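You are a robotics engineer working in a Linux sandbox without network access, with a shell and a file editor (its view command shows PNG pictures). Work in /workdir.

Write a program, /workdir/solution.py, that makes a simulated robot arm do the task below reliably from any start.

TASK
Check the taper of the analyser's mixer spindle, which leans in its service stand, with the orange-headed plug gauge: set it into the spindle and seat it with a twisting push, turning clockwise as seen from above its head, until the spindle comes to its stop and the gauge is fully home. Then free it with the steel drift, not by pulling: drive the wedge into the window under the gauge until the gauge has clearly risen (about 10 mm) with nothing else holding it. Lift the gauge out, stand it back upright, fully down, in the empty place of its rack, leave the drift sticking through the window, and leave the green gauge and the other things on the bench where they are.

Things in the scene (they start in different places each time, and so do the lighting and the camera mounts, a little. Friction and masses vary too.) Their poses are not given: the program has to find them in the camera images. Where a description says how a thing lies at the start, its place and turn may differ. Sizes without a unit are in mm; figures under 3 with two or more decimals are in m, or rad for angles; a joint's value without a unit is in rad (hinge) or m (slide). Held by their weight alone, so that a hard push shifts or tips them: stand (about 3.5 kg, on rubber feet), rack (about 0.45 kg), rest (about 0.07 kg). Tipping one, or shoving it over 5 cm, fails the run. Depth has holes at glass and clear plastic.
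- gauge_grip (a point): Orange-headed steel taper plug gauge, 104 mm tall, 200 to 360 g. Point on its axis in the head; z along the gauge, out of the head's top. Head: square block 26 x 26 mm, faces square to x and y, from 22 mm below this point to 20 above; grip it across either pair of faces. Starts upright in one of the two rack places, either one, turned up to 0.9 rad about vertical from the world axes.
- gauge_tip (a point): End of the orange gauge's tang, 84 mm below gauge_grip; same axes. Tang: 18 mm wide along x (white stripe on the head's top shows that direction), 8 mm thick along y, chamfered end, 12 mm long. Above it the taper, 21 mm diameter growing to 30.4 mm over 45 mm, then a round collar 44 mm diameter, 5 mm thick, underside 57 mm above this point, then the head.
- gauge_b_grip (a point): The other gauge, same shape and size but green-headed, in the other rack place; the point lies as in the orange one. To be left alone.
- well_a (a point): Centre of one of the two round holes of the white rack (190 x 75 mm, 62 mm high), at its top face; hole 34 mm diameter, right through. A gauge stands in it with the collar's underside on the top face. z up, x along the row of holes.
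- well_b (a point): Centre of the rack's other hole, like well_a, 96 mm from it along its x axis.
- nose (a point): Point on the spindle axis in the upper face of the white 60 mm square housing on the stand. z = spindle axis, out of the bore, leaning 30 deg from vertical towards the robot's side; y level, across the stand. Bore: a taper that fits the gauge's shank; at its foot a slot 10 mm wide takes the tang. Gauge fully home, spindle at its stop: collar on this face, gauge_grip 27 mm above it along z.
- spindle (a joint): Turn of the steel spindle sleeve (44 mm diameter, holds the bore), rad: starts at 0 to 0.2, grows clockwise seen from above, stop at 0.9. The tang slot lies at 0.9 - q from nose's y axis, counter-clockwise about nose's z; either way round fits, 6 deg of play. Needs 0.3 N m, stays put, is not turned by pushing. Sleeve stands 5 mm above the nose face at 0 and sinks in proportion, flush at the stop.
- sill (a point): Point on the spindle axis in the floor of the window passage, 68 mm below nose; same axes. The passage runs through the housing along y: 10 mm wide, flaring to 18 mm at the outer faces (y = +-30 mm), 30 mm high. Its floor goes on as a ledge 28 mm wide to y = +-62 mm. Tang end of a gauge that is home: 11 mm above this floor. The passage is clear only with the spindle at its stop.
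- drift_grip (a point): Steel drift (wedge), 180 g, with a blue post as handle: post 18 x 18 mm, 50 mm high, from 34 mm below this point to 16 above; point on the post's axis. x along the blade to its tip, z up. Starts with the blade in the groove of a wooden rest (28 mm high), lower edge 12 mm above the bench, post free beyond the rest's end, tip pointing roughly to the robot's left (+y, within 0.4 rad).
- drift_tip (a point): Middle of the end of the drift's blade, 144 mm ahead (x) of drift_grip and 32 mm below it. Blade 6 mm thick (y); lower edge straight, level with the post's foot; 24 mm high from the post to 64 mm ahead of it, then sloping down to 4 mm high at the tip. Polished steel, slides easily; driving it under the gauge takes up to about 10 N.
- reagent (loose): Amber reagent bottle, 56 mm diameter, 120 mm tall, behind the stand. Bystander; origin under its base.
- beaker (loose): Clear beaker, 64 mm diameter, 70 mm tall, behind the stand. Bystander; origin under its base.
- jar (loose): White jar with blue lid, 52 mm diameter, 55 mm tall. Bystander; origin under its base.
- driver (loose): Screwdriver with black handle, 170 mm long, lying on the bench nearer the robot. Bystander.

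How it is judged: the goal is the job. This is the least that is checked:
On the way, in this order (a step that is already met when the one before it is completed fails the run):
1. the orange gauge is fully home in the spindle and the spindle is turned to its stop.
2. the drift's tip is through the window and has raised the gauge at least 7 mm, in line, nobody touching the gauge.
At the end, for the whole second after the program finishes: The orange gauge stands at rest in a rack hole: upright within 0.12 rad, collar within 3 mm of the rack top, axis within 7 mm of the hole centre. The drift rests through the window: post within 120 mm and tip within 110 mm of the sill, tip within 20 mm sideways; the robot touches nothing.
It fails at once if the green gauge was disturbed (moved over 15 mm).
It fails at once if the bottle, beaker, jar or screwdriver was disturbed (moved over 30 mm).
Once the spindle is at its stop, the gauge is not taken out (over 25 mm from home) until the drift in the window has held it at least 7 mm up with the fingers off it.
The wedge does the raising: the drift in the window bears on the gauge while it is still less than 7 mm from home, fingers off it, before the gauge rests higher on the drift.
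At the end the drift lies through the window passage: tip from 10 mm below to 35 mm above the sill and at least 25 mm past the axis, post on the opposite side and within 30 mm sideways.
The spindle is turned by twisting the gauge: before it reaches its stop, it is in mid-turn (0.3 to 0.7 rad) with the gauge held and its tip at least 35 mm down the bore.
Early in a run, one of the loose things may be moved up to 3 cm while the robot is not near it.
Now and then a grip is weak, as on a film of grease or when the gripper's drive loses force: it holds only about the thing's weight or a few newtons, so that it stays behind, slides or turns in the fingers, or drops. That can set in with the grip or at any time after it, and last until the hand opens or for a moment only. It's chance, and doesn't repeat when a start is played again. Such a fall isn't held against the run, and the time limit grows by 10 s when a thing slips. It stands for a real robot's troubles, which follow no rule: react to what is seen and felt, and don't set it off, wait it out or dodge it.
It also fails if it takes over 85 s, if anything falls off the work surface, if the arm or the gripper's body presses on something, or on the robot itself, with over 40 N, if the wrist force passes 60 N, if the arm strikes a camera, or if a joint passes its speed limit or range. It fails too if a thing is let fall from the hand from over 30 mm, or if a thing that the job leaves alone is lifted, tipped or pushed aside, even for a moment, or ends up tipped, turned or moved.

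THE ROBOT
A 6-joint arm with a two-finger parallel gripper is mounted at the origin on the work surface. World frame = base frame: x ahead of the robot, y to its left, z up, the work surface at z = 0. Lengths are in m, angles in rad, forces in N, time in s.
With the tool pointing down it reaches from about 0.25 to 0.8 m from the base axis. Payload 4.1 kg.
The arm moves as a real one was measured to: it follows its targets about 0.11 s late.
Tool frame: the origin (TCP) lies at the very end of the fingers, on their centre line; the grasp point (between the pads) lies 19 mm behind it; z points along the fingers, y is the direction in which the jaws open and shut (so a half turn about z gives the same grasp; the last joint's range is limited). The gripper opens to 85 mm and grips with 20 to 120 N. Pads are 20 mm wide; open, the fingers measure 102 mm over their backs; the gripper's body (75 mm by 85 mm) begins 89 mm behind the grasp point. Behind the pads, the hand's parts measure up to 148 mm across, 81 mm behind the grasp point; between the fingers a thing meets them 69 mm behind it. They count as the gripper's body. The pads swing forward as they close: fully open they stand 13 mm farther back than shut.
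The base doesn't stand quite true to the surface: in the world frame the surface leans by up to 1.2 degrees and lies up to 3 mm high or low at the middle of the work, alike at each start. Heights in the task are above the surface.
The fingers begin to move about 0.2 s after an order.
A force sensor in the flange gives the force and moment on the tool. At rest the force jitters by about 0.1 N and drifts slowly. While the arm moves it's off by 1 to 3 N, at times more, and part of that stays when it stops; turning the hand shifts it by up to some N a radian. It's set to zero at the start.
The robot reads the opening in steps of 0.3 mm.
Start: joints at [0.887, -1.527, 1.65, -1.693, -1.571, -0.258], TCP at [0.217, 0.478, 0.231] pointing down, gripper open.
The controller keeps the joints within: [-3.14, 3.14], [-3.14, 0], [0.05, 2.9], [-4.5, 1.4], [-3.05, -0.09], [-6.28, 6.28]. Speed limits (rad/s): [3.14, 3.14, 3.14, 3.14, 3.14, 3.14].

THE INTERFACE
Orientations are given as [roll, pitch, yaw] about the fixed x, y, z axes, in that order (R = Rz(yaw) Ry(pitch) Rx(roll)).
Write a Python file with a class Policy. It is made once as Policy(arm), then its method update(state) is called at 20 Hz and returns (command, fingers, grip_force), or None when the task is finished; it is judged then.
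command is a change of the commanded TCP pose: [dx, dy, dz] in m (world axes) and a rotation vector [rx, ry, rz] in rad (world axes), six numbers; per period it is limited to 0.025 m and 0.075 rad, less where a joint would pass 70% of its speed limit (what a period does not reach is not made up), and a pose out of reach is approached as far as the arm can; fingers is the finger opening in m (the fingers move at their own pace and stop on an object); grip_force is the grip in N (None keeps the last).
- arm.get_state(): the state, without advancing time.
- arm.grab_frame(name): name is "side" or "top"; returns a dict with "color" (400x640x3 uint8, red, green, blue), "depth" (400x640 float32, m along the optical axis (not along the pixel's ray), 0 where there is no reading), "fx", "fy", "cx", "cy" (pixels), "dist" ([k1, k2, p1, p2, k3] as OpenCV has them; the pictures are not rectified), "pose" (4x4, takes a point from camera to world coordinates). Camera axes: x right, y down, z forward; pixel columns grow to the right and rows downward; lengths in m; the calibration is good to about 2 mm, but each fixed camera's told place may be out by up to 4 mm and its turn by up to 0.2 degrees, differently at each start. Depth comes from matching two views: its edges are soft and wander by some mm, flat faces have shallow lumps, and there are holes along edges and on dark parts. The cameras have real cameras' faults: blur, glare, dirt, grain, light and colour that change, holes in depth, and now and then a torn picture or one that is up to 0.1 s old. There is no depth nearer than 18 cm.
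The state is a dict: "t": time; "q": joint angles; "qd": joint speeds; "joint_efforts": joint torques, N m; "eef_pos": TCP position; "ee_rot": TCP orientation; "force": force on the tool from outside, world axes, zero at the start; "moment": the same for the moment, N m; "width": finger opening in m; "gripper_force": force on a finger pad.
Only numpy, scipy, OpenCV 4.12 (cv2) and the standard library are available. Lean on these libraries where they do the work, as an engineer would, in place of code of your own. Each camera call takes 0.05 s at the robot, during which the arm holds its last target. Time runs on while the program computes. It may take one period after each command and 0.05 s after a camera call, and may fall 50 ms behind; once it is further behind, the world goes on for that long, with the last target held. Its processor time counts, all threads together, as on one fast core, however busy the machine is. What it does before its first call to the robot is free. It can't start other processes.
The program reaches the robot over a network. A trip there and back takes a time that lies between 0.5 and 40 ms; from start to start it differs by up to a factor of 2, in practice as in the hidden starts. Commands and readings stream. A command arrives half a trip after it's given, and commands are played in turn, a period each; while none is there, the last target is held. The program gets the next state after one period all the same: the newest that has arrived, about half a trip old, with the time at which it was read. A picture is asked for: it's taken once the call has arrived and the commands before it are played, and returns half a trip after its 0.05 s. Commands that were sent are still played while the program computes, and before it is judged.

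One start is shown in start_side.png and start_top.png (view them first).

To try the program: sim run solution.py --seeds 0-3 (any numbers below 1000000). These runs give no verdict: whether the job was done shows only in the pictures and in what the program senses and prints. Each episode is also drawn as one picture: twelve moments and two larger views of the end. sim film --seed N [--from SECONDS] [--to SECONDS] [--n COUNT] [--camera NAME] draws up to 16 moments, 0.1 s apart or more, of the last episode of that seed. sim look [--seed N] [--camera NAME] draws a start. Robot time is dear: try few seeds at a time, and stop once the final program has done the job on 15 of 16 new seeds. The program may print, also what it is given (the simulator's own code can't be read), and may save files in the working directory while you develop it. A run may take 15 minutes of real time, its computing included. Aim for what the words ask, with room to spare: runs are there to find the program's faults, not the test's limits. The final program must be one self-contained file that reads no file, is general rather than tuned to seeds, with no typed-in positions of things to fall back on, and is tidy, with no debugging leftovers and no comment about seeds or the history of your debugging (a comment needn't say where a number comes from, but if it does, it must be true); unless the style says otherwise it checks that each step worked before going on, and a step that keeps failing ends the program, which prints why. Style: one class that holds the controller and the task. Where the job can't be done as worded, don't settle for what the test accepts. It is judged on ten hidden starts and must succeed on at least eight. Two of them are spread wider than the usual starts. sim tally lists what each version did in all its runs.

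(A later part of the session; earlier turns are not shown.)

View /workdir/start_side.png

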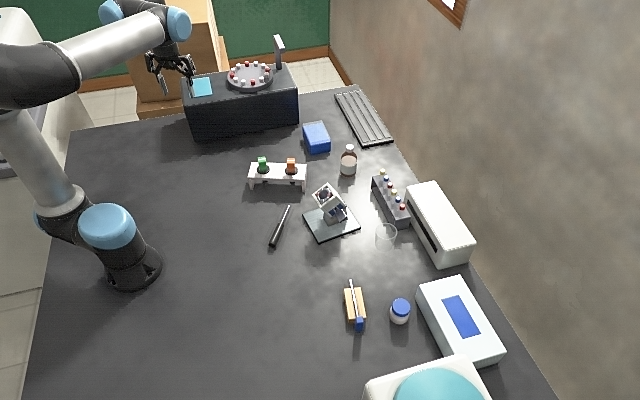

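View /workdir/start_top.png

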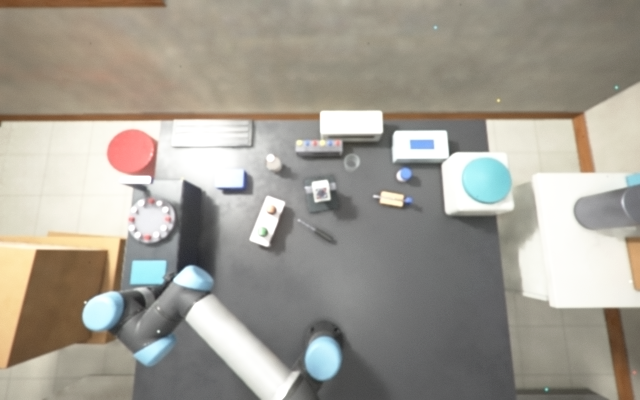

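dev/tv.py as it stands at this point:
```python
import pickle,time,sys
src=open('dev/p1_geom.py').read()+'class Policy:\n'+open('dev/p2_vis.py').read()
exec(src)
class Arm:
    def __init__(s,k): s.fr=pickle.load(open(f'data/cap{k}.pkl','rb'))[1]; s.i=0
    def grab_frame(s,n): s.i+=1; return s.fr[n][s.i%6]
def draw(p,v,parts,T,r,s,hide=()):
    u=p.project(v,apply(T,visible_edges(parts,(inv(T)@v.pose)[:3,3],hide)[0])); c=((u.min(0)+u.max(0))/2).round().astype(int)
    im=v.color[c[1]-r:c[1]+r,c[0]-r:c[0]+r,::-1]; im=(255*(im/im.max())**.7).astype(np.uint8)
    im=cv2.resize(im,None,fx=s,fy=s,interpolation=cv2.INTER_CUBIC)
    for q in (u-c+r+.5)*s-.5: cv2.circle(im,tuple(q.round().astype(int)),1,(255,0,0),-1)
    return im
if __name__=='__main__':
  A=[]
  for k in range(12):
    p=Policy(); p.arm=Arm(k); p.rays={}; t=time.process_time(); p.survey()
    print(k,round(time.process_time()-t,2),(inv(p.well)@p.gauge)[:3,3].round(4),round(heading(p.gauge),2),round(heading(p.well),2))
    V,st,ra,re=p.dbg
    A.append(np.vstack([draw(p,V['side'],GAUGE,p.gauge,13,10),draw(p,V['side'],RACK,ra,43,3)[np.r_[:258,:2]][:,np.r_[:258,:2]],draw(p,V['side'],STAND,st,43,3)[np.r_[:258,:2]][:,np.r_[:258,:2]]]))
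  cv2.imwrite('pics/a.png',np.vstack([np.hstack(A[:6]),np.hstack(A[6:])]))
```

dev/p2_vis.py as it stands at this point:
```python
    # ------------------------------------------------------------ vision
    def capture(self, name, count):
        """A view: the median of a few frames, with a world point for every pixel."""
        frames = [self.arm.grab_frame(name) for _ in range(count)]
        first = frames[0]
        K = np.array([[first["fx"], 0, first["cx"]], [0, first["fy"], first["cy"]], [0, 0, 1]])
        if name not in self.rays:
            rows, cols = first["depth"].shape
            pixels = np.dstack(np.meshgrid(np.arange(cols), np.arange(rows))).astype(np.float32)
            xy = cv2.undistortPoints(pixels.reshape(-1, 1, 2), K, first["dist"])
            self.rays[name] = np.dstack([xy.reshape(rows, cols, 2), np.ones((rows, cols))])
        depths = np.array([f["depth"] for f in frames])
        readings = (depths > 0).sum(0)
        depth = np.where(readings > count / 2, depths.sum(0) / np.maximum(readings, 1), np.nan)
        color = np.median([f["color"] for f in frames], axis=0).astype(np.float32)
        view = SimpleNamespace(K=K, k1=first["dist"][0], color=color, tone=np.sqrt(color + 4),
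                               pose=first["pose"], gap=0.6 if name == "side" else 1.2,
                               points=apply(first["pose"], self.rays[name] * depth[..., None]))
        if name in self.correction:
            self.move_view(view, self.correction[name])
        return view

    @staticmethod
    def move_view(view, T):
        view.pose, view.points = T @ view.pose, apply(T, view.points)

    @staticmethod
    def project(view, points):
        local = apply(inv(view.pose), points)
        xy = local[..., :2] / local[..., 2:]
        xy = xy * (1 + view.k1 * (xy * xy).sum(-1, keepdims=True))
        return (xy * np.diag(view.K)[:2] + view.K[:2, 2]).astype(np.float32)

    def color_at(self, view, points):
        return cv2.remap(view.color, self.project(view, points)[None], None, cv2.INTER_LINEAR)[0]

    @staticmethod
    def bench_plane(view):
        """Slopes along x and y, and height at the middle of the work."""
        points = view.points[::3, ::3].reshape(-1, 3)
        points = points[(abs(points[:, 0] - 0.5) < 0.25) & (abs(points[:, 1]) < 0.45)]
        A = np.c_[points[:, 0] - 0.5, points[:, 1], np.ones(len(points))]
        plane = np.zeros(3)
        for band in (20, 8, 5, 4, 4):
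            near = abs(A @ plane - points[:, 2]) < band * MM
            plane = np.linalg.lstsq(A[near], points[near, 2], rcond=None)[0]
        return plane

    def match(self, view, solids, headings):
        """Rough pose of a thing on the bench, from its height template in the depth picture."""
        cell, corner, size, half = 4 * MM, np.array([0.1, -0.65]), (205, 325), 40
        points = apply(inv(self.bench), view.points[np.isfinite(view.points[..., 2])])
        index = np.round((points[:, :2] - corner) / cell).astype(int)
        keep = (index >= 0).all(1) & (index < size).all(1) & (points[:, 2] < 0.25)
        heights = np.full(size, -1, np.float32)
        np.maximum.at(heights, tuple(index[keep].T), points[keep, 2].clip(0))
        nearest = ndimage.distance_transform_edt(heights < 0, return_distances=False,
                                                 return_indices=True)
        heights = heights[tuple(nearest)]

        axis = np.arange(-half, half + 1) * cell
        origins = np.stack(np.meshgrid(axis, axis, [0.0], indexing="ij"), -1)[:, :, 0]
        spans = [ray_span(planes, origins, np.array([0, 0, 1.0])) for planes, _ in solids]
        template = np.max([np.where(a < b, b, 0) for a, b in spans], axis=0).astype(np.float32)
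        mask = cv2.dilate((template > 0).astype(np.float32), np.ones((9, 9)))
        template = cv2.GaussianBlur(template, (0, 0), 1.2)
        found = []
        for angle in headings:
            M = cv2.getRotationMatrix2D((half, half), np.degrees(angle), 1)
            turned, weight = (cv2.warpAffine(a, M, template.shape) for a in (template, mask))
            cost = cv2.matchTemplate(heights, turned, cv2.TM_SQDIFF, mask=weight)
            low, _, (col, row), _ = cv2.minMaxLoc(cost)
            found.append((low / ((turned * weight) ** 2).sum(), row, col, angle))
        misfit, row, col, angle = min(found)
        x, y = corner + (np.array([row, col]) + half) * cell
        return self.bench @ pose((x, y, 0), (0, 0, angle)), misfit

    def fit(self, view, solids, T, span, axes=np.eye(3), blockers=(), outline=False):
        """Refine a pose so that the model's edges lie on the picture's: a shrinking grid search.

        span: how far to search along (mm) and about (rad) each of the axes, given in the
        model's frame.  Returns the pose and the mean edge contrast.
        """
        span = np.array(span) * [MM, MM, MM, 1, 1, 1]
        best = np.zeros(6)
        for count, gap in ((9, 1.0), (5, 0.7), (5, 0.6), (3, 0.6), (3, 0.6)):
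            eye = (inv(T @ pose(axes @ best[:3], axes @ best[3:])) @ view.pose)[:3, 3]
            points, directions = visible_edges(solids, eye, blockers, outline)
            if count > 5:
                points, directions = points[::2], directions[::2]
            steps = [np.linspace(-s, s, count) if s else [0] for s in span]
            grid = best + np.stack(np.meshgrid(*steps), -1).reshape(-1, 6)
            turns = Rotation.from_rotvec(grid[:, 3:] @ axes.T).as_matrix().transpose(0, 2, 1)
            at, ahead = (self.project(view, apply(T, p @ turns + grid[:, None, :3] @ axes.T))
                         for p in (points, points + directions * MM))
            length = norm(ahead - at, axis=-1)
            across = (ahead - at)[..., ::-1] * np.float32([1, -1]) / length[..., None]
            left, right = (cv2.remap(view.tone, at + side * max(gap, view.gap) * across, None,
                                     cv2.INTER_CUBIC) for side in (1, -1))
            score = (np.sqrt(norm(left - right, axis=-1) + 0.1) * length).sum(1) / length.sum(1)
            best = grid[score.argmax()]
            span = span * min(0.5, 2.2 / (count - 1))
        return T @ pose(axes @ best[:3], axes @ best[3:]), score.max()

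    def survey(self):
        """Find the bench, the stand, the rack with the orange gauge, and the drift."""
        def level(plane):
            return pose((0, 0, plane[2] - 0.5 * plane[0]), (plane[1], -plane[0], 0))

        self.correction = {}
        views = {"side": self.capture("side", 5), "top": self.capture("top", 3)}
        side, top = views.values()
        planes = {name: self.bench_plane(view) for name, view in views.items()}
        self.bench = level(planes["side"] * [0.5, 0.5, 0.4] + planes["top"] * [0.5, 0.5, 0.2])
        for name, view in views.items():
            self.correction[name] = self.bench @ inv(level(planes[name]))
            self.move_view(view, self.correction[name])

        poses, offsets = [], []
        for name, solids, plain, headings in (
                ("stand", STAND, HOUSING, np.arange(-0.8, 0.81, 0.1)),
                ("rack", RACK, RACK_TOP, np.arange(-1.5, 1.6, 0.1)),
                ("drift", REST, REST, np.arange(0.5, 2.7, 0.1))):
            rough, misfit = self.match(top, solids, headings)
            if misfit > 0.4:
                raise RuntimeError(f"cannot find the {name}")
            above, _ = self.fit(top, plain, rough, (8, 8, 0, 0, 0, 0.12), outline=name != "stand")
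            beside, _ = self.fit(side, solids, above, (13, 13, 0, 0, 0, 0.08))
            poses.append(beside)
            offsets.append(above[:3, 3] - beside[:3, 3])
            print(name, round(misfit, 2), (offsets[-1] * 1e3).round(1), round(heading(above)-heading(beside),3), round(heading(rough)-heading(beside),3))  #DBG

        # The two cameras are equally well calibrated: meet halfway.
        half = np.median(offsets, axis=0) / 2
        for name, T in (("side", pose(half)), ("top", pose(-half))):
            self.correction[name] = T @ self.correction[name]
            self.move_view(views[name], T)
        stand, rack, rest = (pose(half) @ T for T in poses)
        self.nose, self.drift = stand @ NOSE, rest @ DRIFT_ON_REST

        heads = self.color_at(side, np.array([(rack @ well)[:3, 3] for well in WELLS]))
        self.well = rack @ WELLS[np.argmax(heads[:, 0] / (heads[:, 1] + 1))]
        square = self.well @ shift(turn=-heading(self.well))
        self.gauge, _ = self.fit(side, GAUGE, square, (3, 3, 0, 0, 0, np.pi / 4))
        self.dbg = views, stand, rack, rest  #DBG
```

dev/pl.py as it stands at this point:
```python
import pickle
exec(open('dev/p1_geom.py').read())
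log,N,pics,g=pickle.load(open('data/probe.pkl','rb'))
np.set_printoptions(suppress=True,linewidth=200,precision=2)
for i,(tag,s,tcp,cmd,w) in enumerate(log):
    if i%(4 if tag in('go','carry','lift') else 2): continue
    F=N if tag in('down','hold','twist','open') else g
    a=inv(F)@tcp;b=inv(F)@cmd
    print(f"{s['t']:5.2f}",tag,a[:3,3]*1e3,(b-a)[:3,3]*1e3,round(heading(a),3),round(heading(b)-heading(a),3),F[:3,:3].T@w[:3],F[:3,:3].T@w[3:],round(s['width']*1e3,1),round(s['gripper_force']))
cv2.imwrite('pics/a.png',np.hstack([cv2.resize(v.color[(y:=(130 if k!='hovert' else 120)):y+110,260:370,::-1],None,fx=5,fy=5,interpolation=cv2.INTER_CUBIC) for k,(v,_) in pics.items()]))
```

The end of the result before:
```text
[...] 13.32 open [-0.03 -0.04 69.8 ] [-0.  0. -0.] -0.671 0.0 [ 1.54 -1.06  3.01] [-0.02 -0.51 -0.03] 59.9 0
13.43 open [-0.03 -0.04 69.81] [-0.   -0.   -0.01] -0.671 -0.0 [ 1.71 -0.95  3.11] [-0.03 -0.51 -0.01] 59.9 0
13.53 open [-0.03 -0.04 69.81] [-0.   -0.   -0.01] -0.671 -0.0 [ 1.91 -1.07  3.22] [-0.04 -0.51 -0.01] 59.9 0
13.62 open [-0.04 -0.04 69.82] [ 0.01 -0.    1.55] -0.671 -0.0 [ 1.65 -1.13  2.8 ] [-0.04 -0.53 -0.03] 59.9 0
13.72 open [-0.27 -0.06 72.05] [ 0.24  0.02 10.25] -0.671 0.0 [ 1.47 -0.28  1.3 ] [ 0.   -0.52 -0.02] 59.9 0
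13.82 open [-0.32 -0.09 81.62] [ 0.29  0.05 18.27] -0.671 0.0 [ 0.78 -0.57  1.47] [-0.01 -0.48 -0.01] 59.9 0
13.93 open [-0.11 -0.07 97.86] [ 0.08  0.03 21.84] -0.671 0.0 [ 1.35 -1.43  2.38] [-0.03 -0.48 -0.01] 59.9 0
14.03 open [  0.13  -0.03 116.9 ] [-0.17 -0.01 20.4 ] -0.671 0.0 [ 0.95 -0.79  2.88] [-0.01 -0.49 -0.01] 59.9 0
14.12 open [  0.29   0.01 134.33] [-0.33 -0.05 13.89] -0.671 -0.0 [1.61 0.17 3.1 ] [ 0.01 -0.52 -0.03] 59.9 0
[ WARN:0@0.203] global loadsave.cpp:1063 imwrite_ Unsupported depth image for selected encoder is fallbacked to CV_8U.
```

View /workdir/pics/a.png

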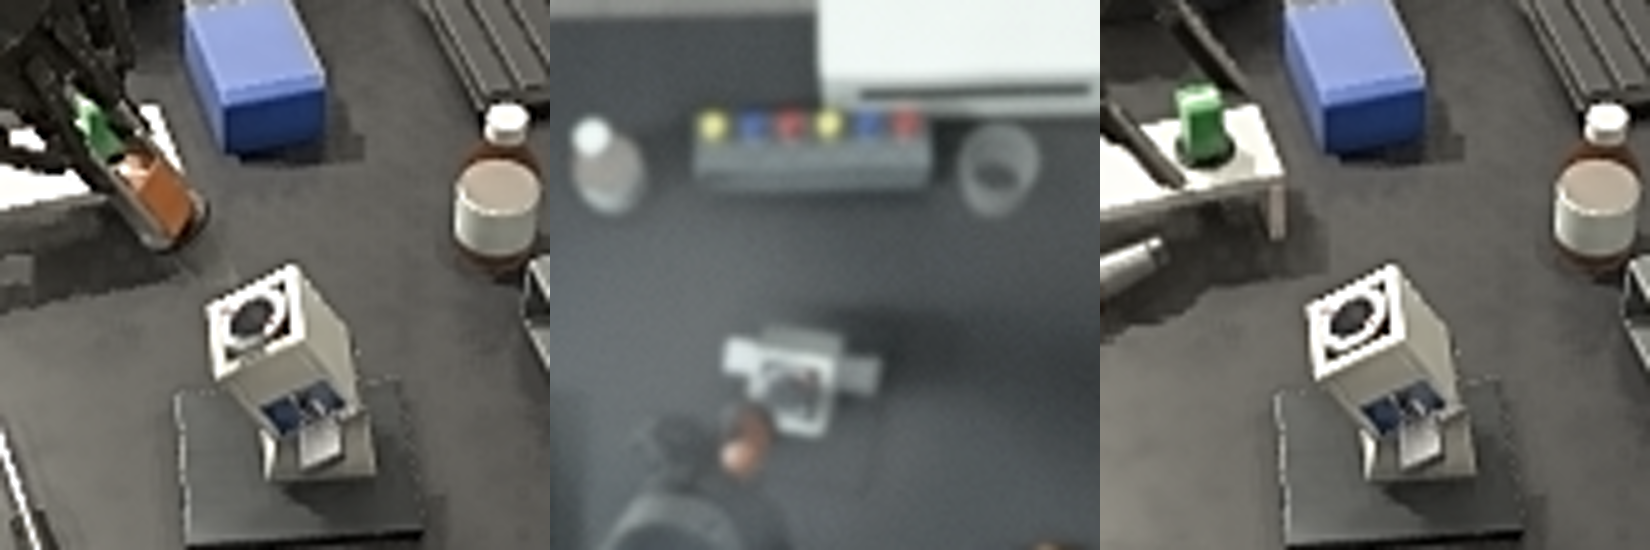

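```bash
cd /workdir; cat > dev/ov.py <<'E'
import sys; sys.path.insert(0,'dev')
from tv import *
log,N,pics,g=pickle.load(open('data/probe.pkl','rb'))
p=Policy();H=shift(z=-15)@pose(rotvec=(np.pi,0,0));A=[];B=[]
for k in ('hover','hovert'):
    v,cmd=pics[k]; T=cmd@inv(H)
    im=draw(p,v,GAUGE+SHANK,T,35,11);A.append(im)
    T2,s=p.fit(v,GAUGE,T,(8,8,0,0,0,0)); print(k,(inv(N)@T2)[:3,3]*1e3,s)
    B.append(draw(p,v,HOUSING,N@inv(NOSE),35,11))
cv2.imwrite('pics/a.png',np.vstack([np.hstack(A),np.hstack(B)]))
E
python3 dev/ov.py
```

View /workdir/pics/a.png

View /workdir/pics/film_13_0.png

```text
hover [ -0.64144739  -1.6931244  104.        ] 1.8718992
hovert [ -5.98008459  -4.31840112 104.        ] 1.3318322
```

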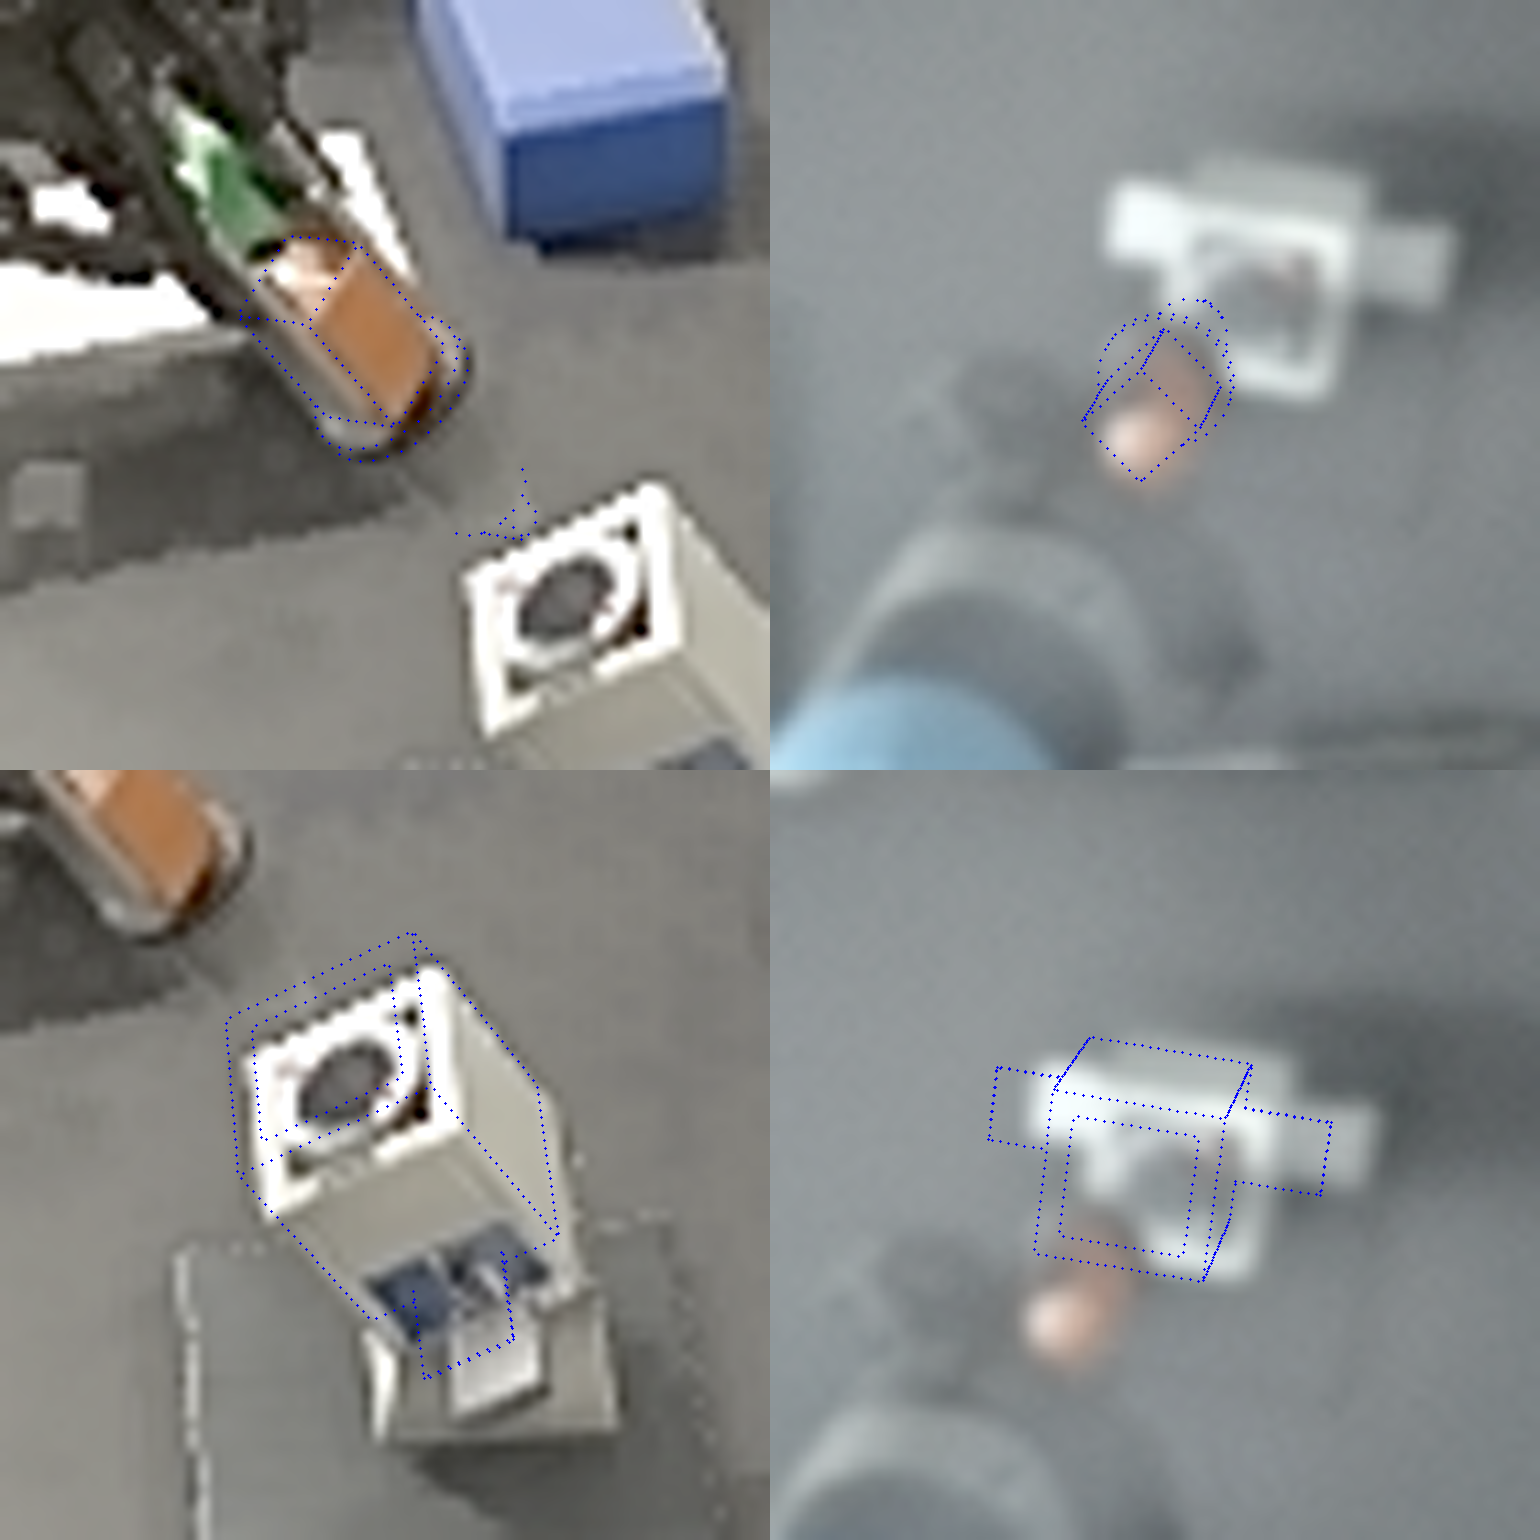

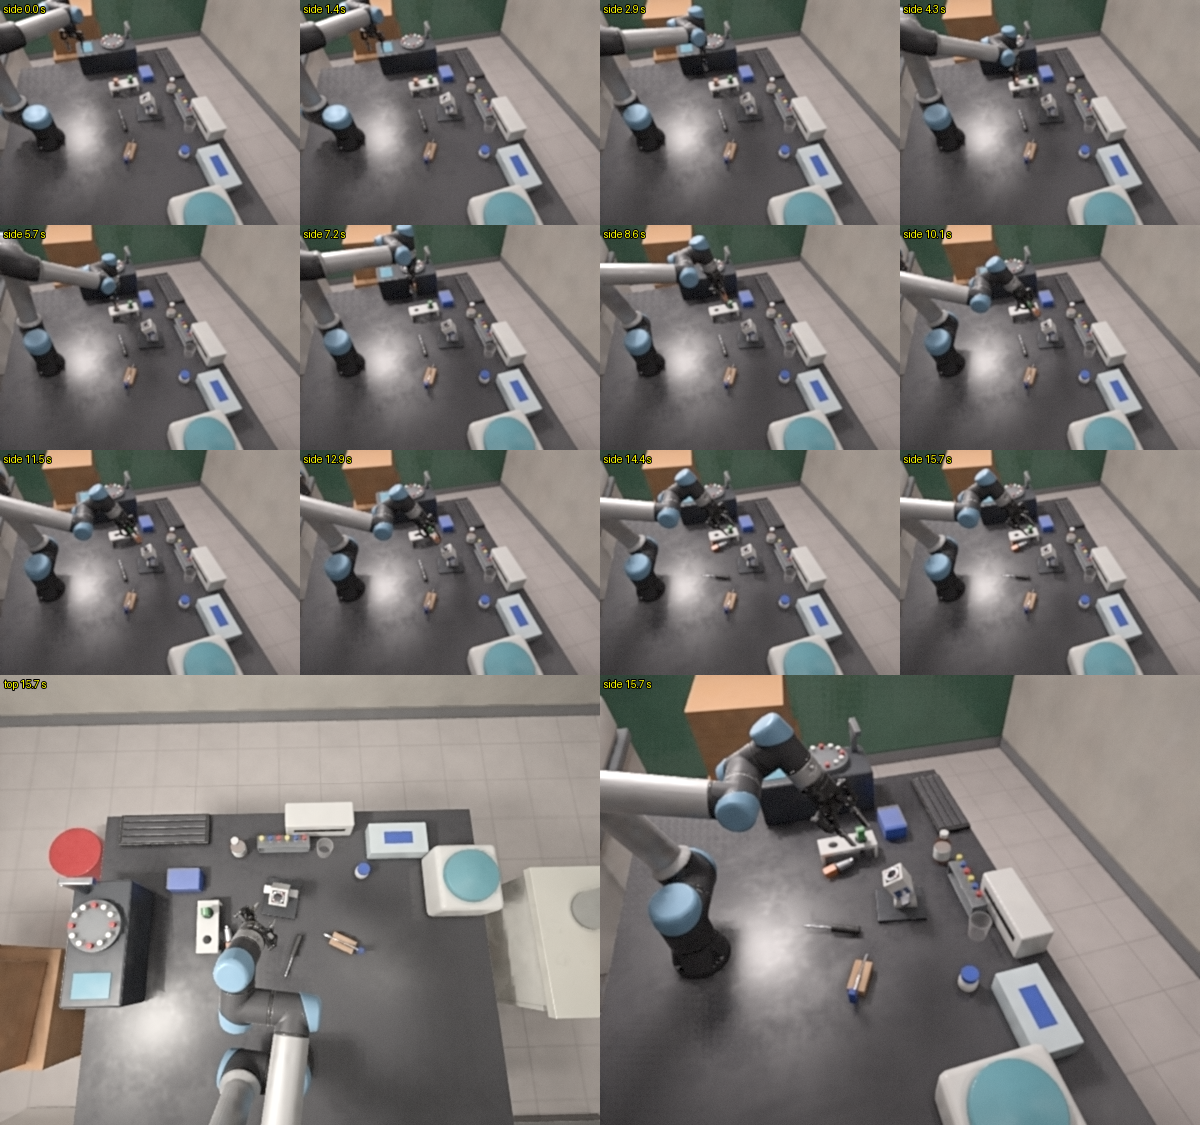

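```bash
cd /workdir; python3 - <<'E'
s=open('dev/p2_vis.py').read()
old=s[s.index("        for count, gap in ((9"):s.index("            turns = Rot")]
new='''        step = np.minimum(span / 2, [3 * MM] * 3 + [0.06 if span[3:].max() < 0.3 else 0.12] * 3)
        for gap, stride in ((1.0, 3), (0.7, 1), (0.6, 1), (0.6, 1), (0.6, 1)):
            eye = (inv(T @ pose(axes @ best[:3], axes @ best[3:])) @ view.pose)[:3, 3]
            points, directions = (a[::stride] for a in visible_edges(solids, eye, blockers, outline))
            ticks = [np.arange(-round(s / d), round(s / d) + 1) * d if s else [0]
                     for s, d in zip(span, step)]
            grid = best + np.stack(np.meshgrid(*ticks), -1).reshape(-1, 6)
'''
s=s.replace(old,new).replace("            span = span * min(0.5, 2.2 / (count - 1))\n","            step = step / 2\n            span = step * (2 if stride > 1 else 1)\n")
s=s.replace('''        stand, rack, rest = (pose(half) @ T for T in poses)
''','''        self.stand, self.rack, self.rest = (pose(half) @ T for T in poses)
''')
s=s[:s.index("        self.nose, self.drift =")]+'''        heads = self.color_at(side, np.array([(self.rack @ well)[:3, 3] for well in WELLS]))
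        self.slot = int(np.argmax(heads[:, 0] / (heads[:, 1] + 1)))

    def track(self, view, solids, T):
        """Find a thing again that may have been moved since it was last seen."""
        T, _ = self.fit(view, solids, T, (36, 36, 0, 0, 0, 0.18))
        return self.fit(view, solids, T, (3, 3, 0, 0, 0, 0.03))[0]

'''
open('dev/p2_vis.py','w').write(s)
E
cat > dev/p3_ctl.py <<'E'
FLIP = pose(rotvec=(np.pi, 0, 0))
ON_GAUGE = shift(z=-14) @ FLIP                 # tool pose in the frame of the thing it holds
ON_DRIFT = shift(z=-17, turn=np.pi) @ FLIP
HOME = 27                                      # gauge_grip above the nose, mm
X, Y, Z = np.eye(3)


class Policy:
    def __init__(self, arm):
        self.arm = arm
        self.rays, self.correction = {}, {}
        self.opening, self.grip = 0.06, 100.0
        self.command = None
        self.recent, self.bias = [], np.zeros(6)
        self.steps = self.job()

    def update(self, state):
        self.state = state
        self.tcp = pose(state["eef_pos"], Rotation.from_euler("xyz", state["ee_rot"]).as_rotvec())
        self.recent = self.recent[-3:] + [np.r_[state["force"], state["moment"]]]
        if self.command is None:
            self.command = self.tcp
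        try:
            target = next(self.steps)
        except StopIteration:
            return None
        except RuntimeError as error:
            print(f"Stopped at {state['t']:.1f} s: {error}")
            return None
        change = np.r_[target[:3, 3] - self.command[:3, 3],
                       rotvec(target[:3, :3] @ self.command[:3, :3].T)]
        self.command = target
        return change, self.opening, self.grip

    # ------------------------------------------------------------ motion and touch
    def move(self, *waypoints, speed=0.35):
        """Smooth straight moves through the waypoints, each overlapping the next a little."""
        start = previous = self.command
        legs, begin = [], 0.0
        for T in waypoints:
            travel, turn = T[:3, 3] - previous[:3, 3], rotvec(T[:3, :3] @ previous[:3, :3].T)
            time = max(1.5 * norm(travel) / speed, 1.4 * norm(turn), 2 * norm(travel) ** 0.5, DT)
            if legs:
                begin -= 0.25 * min(time, legs[-1][1])
            legs.append((begin, time, travel, turn))
            previous, begin = T, begin + time
        for t in np.arange(DT, begin + DT, DT):
            T = start.copy()
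            for first, time, travel, turn in legs:
                s = np.clip((t - first) / time, 0, 1)
                s = s * s * (3 - 2 * s)
                T[:3, 3] += s * travel
                T[:3, :3] = Rotation.from_rotvec(s * turn).as_matrix() @ T[:3, :3]
            yield T

    def wait(self, seconds):
        for _ in range(round(seconds / DT)):
            yield self.command

    def tare(self):
        yield from self.wait(0.35)
        self.bias = np.mean(self.recent, axis=0)

    def felt(self, frame):
        """Force and moment since the last tare, in the frame's axes."""
        return (self.recent[-1] - self.bias).reshape(2, 3) @ frame[:3, :3]

    @staticmethod
    def give(force, slack=1.5):
        """Step in mm with which the hand yields to a force."""
        return np.clip(0.025 * (force - np.clip(force, -slack, slack)), -0.4, 0.4)

    def nudged(self, frame, step):
        return pose(frame[:3, :3] @ step * MM) @ self.command

    def push(self, frame, direction, distance, speed, limit, slack=1.5):
        """Advance (mm, mm/s) while yielding sideways.  True if a force over limit stops it."""
        while distance > 0:
            force, _ = self.felt(frame)
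            along = force @ direction
            if -along > limit:
                yield self.nudged(frame, -direction * 1.5 * speed * DT)
                return True
            step = min(distance, speed * DT)
            distance -= step
            yield self.nudged(frame, direction * step + self.give(force - along * direction, slack))
        return False

    def close(self):
        self.opening = 0.0
        yield from self.wait(0.8)

    def release(self):
        self.opening = 0.06
        yield from self.wait(0.6)

    def look(self, count=3):
        yield from self.wait(0.2)
        return self.capture("side", count)

    def raised(self, mm):
        """The commanded pose, drawn back along the fingers."""
        return self.command @ shift(z=-mm)

    # ------------------------------------------------------------ the task
    def job(self):
        self.survey()
        self.tag = 'pick'  #DBG
        yield from self.move(self.rack @ WELLS[self.slot] @ shift(z=100) @ ON_GAUGE)
        view = yield from self.look()
        self.rack = self.track(view, RACK, self.rack)
        well = self.rack @ WELLS[self.slot]
        gauge, _ = self.fit(view, GAUGE, well @ shift(turn=-heading(well)), (4, 4, 0, 0, 0, 0.8))
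        gauge = gauge @ shift(turn=-np.round(heading(gauge) / (np.pi / 2)) * np.pi / 2)
        yield from self.move(gauge @ shift(z=50) @ ON_GAUGE, gauge @ ON_GAUGE, speed=0.15)
        yield from self.close()
        self.tag = 'carry'  #DBG
        over = shift(z=108, turn=0.92 - np.pi / 2)
        yield from self.move(self.raised(150), self.stand @ NOSE @ shift(z=30) @ over @ ON_GAUGE)
        view = yield from self.look()
        old = self.stand  #DBG
        self.stand = self.track(view, STAND, self.stand)
        print('stand moved', (inv(old) @ self.stand)[:3, 3] * 1e3, heading(self.stand) - heading(old))  #DBG
        nose = self.stand @ NOSE
        yield from self.move(nose @ over @ ON_GAUGE)
        view = yield from self.look()
        expected = self.tcp @ inv(ON_GAUGE)
        seen, score = self.fit(view, GAUGE, expected, (9, 9, 0, 0, 0, 0), expected[:3, :3].T)
        error = seen[:3, 3] - expected[:3, 3]
        print('held', error * 1e3, score)  #DBG
        self.pics['held'] = view, GAUGE, seen  #DBG
        self.frame = nose  #DBG
        yield from self.move(pose(-error) @ nose @ over @ shift(z=-12) @ ON_GAUGE)
        yield from self.tare()
        self.tag = 'down'  #DBG
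        blocked = yield from self.push(nose, -Z, 24, 12, 5)
        if blocked:
            raise RuntimeError("missed the bore")
        blocked = yield from self.push(nose, -Z, 22, 20, 7)
        if not blocked:
            yield from self.push(nose, -Z, 25, 8, 6)
        self.tag = 'twist'  #DBG
        turned = 0
        for _ in range(250):
            force, moment = self.felt(nose)
            height = (inv(nose) @ self.command @ inv(ON_GAUGE))[2, 3] / MM
            if moment[2] > 0.9:
                break
            turn = 0.015 * np.clip((force[2] - 3) / 3, 0, 1)
            step = self.give(force)
            step[2] = 0.012 * (force[2] - 10) - (0.3 if force[2] < 3 and height > HOME + 8 else 0) - 5.5 * turn * (height < HOME + 8)
            yield self.nudged(nose, step) @ shift(turn=turn)
            turned += turn
        self.tag = 'hold'  #DBG
        yield from self.wait(0.4)
        seated = self.command
        print('seated', (inv(nose) @ self.tcp @ inv(ON_GAUGE))[:3, 3] * 1e3, error * 1e3 @ nose[:3, :3], turned)  #DBG
        felt_nose = nose.copy()
        felt_nose[:3, 3] = (self.tcp @ inv(ON_GAUGE) @ shift(z=-HOME))[:3, 3]
        yield from self.release()
        self.tag = 'todrift'  #DBG
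        yield from self.move(self.raised(70), self.rest @ DRIFT_ON_REST @ shift(z=110) @ ON_DRIFT)
        view = yield from self.look()
        home, score = self.fit(view, GAUGE, nose @ shift(z=HOME, turn=-turned + 0.92 - np.pi / 2), (4, 0, 14, 0, 0, 0), (shift(turn=turned - 0.92 + np.pi / 2))[:3, :3])
        self.pics['home'] = view, GAUGE, home  #DBG
        print('home', (inv(nose) @ home)[:3, 3] * 1e3, score)  #DBG
        self.rest = self.track(view, REST, self.rest)
        self.pics['rest'] = view, REST, self.rest  #DBG
        drift = self.rest @ DRIFT_ON_REST
        yield from self.move(drift @ shift(z=50) @ ON_DRIFT, drift @ ON_DRIFT, speed=0.15)
        yield from self.close()

        def window(tip, lift=0):
            return felt_nose @ shift(0, tip - 144, lift - 34, np.pi / 2) @ ON_DRIFT

        yield from self.move(self.raised(90), window(-70, 35), window(-44, 9))
        view = yield from self.look()
        self.pics['drift'] = view, DRIFT, self.tcp @ inv(ON_DRIFT)  #DBG
        self.pics['drifttop'] = self.capture('top', 2), DRIFT, self.tcp @ inv(ON_DRIFT)  #DBG
        yield from self.tare()
        self.tag = 'touch'  #DBG
        self.frame = felt_nose  #DBG
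        yield from self.push(nose, -Z, 16, 6, 2, slack=10)
        yield from self.wait(0.2)
        self.tag = 'drive'  #DBG
        yield from self.push(nose, Y, 44 + 62, 20, 25)
        yield from self.wait(0.3)
        yield from self.release()
        self.tag = 'regrasp'  #DBG
        yield from self.move(self.raised(130), seated @ shift(z=-80))
        view = yield from self.look()
        risen, score = self.fit(view, GAUGE, home, (4, 0, 16, 0, 0, 0), home[:3, :3].T @ nose[:3, :3])
        self.pics['risen'] = view, GAUGE, risen  #DBG
        print('risen', (inv(nose) @ risen)[:3, 3] * 1e3, score)  #DBG
        yield from self.move(seated @ shift(z=-10), speed=0.15)
        yield from self.close()
        yield from self.tare()
        self.tag = 'pull'  #DBG
        yield from self.push(nose, Z, 20, 30, 20)
        yield from self.move(self.raised(65), gauge @ shift(z=150) @ ON_GAUGE, gauge @ shift(z=72) @ ON_GAUGE)
        view = yield from self.look()
        self.pics['back'] = view, GAUGE, self.tcp @ inv(ON_GAUGE)  #DBG
        yield from self.tare()
        self.tag = 'place'  #DBG
        self.frame = gauge  #DBG
        yield from self.push(gauge, -Z, 64, 30, 4, 1)
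        yield from self.push(gauge, -Z, 14, 8, 5, 1)
        yield from self.release()
        yield from self.move(self.raised(90))
        yield from self.wait(0.2)

E
cat > dev/hook.py <<'E'

import pickle, glob, os, time
np.set_printoptions(suppress=True, linewidth=200, precision=2)
_P = Policy
class Policy(_P):
    def __init__(s, arm):
        s.log=[]; s.pics={}; s.tag=''; s.frame=np.eye(4); _P.__init__(s, arm)
    def update(s, st):
        r=_P.update(s, st)
        s.log.append((s.tag, st, s.tcp, s.command, s.recent[-1]-s.bias, s.frame))
        if r is None or len(s.log)%400==0:
            if not hasattr(s,'fn'): s.fn='/workdir/data/run%03d.pkl'%len(glob.glob('/workdir/data/run*.pkl'))
        if r is None or st['t']>83 and len(s.log)%20==0:
            for v,_,_ in s.pics.values(): v.color=v.color.astype(np.uint8); v.tone=None; v.points=v.points.astype(np.float32)
            pickle.dump((s.log,s.pics),open(s.fn,'wb')); print(s.fn)
        return r
E
cat > dev/build.sh <<'E'
cd /workdir; cat dev/p1_geom.py dev/p3_ctl.py dev/p2_vis.py dev/hook.py > dev/run.py
E
cat > dev/pl.py <<'E'
import sys; sys.path.insert(0,'dev')
from tv import *
log,pics=pickle.load(open('data/run%03d.pkl'%int(sys.argv[1]),'rb'))
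np.set_printoptions(suppress=True,linewidth=200,precision=2)
tags=sys.argv[2].split(','); every=int(sys.argv[3]) if len(sys.argv)>3 else 3
for i,(tag,s,tcp,cmd,w,F) in enumerate(log):
    if i%every or tag not in tags: continue
    a=inv(F)@tcp;b=inv(F)@cmd
    print(f"{s['t']:5.2f}",tag,(a[:3,3]*1e3).round(1),round(heading(a),3),(F[:3,:3].T@w[:3]).round(1),F[:3,:3].T@w[3:],round(s['width']*1e3,1),round(s['gripper_force']))
p=Policy(); A=[draw(p,v,m,T,40,5) for v,m,T in pics.values()]; print(list(pics))
A=[cv2.resize(a,(400,400)) for a in A]; A+=[A[0]*0]*(-len(A)%4)
cv2.imwrite('pics/a.png',np.vstack([np.hstack(A[i:i+4]) for i in range(0,len(A),4)]))
E
sed -i "s/if not hasattr(s,'fn')/if not hasattr(s,'fn')/; s/if r is None or len(s.log)%400==0:/if True:/" dev/hook.py
sh dev/build.sh; sim run dev/run.py --seeds 0; python3 dev/pl.py 0 down,twist,hold,touch,drive,place
```

View /workdir/pics/a.png

```text
seed 0: ran (11.85 s, 1.14 s of it while the program computed)
  peaks (forces smoothed over 0.04 s; joint_speed as a share of its limit): {'wrist_N': 10.87, 'joint_speed': 0.28}
  printed:
    stand 0.07 [4.7 1.6 0.1] 0.002 -0.009
    rack 0.07 [5.4 0.8 0.1] -0.007 -0.015
    drift 0.1 [5.8 0.7 0.1] 0.01 0.003
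    stand moved [  6.09 -15.84   0.  ] -0.007499386102654576
    held [6.19 7.12 0.  ] 1.5180662
    Stopped at 10.5 s: missed the bore
    /workdir/data/run000.pkl
seed 0 drawn, picture: /workdir/pics/film_14_0.png
1 run
 8.69 down [-4.4 -8.2 84.2] -0.651 [-0.1  0.   0.3] [ 0.02 -0.    0.02] 21.1 110
 8.84 down [-4.4 -8.2 83.1] -0.651 [-0.1  0.1  0.2] [ 0.01 -0.    0.  ] 21.1 110
 8.99 down [-4.4 -8.2 81.3] -0.651 [-0.  -0.6  0.6] [-0.01 -0.01 -0.02] 21.1 110
 9.14 down [-4.4 -8.2 79.5] -0.651 [-0.2 -0.3  0.3] [-0.01  0.01 -0.01] 21.1 110
 9.29 down [-4.4 -8.2 77.7] -0.651 [ 0.4 -0.4  0.1] [-0.01 -0.02 -0.01] 21.1 110
 9.44 down [-4.4 -8.2 75.9] -0.651 [-0.5 -0.2  0.6] [0.   0.02 0.01] 21.1 110
 9.59 down [-4.4 -8.2 74.1] -0.651 [-0.1 -0.5  0.2] [-0.    0.02 -0.02] 21.1 110
 9.74 down [-4.4 -8.2 72.3] -0.651 [-0.3 -0.2  0.4] [ 0.21 -0.01 -0.01] 21.1 110
 9.89 down [-4.4 -8.  70.6] -0.651 [-0.2  0.2  1.1] [0.49 0.01 0.01] 21.1 110
10.04 down [-4.4 -8.  68.8] -0.651 [-0.8  1.3  1.1] [0.69 0.05 0.01] 21.1 110
10.19 down [-4.4 -7.9 67. ] -0.651 [0.2 2.4 0.8] [ 0.85  0.01 -0.  ] 21.1 110
10.34 down [-4.4 -7.8 65.2] -0.651 [-0.1  2.   0.8] [0.96 0.03 0.01] 21.1 110
10.49 down [-4.4 -7.7 63.4] -0.651 [-1.2  2.6  5.8] [0.98 0.29 0.02] 21.1 110
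['held']
```

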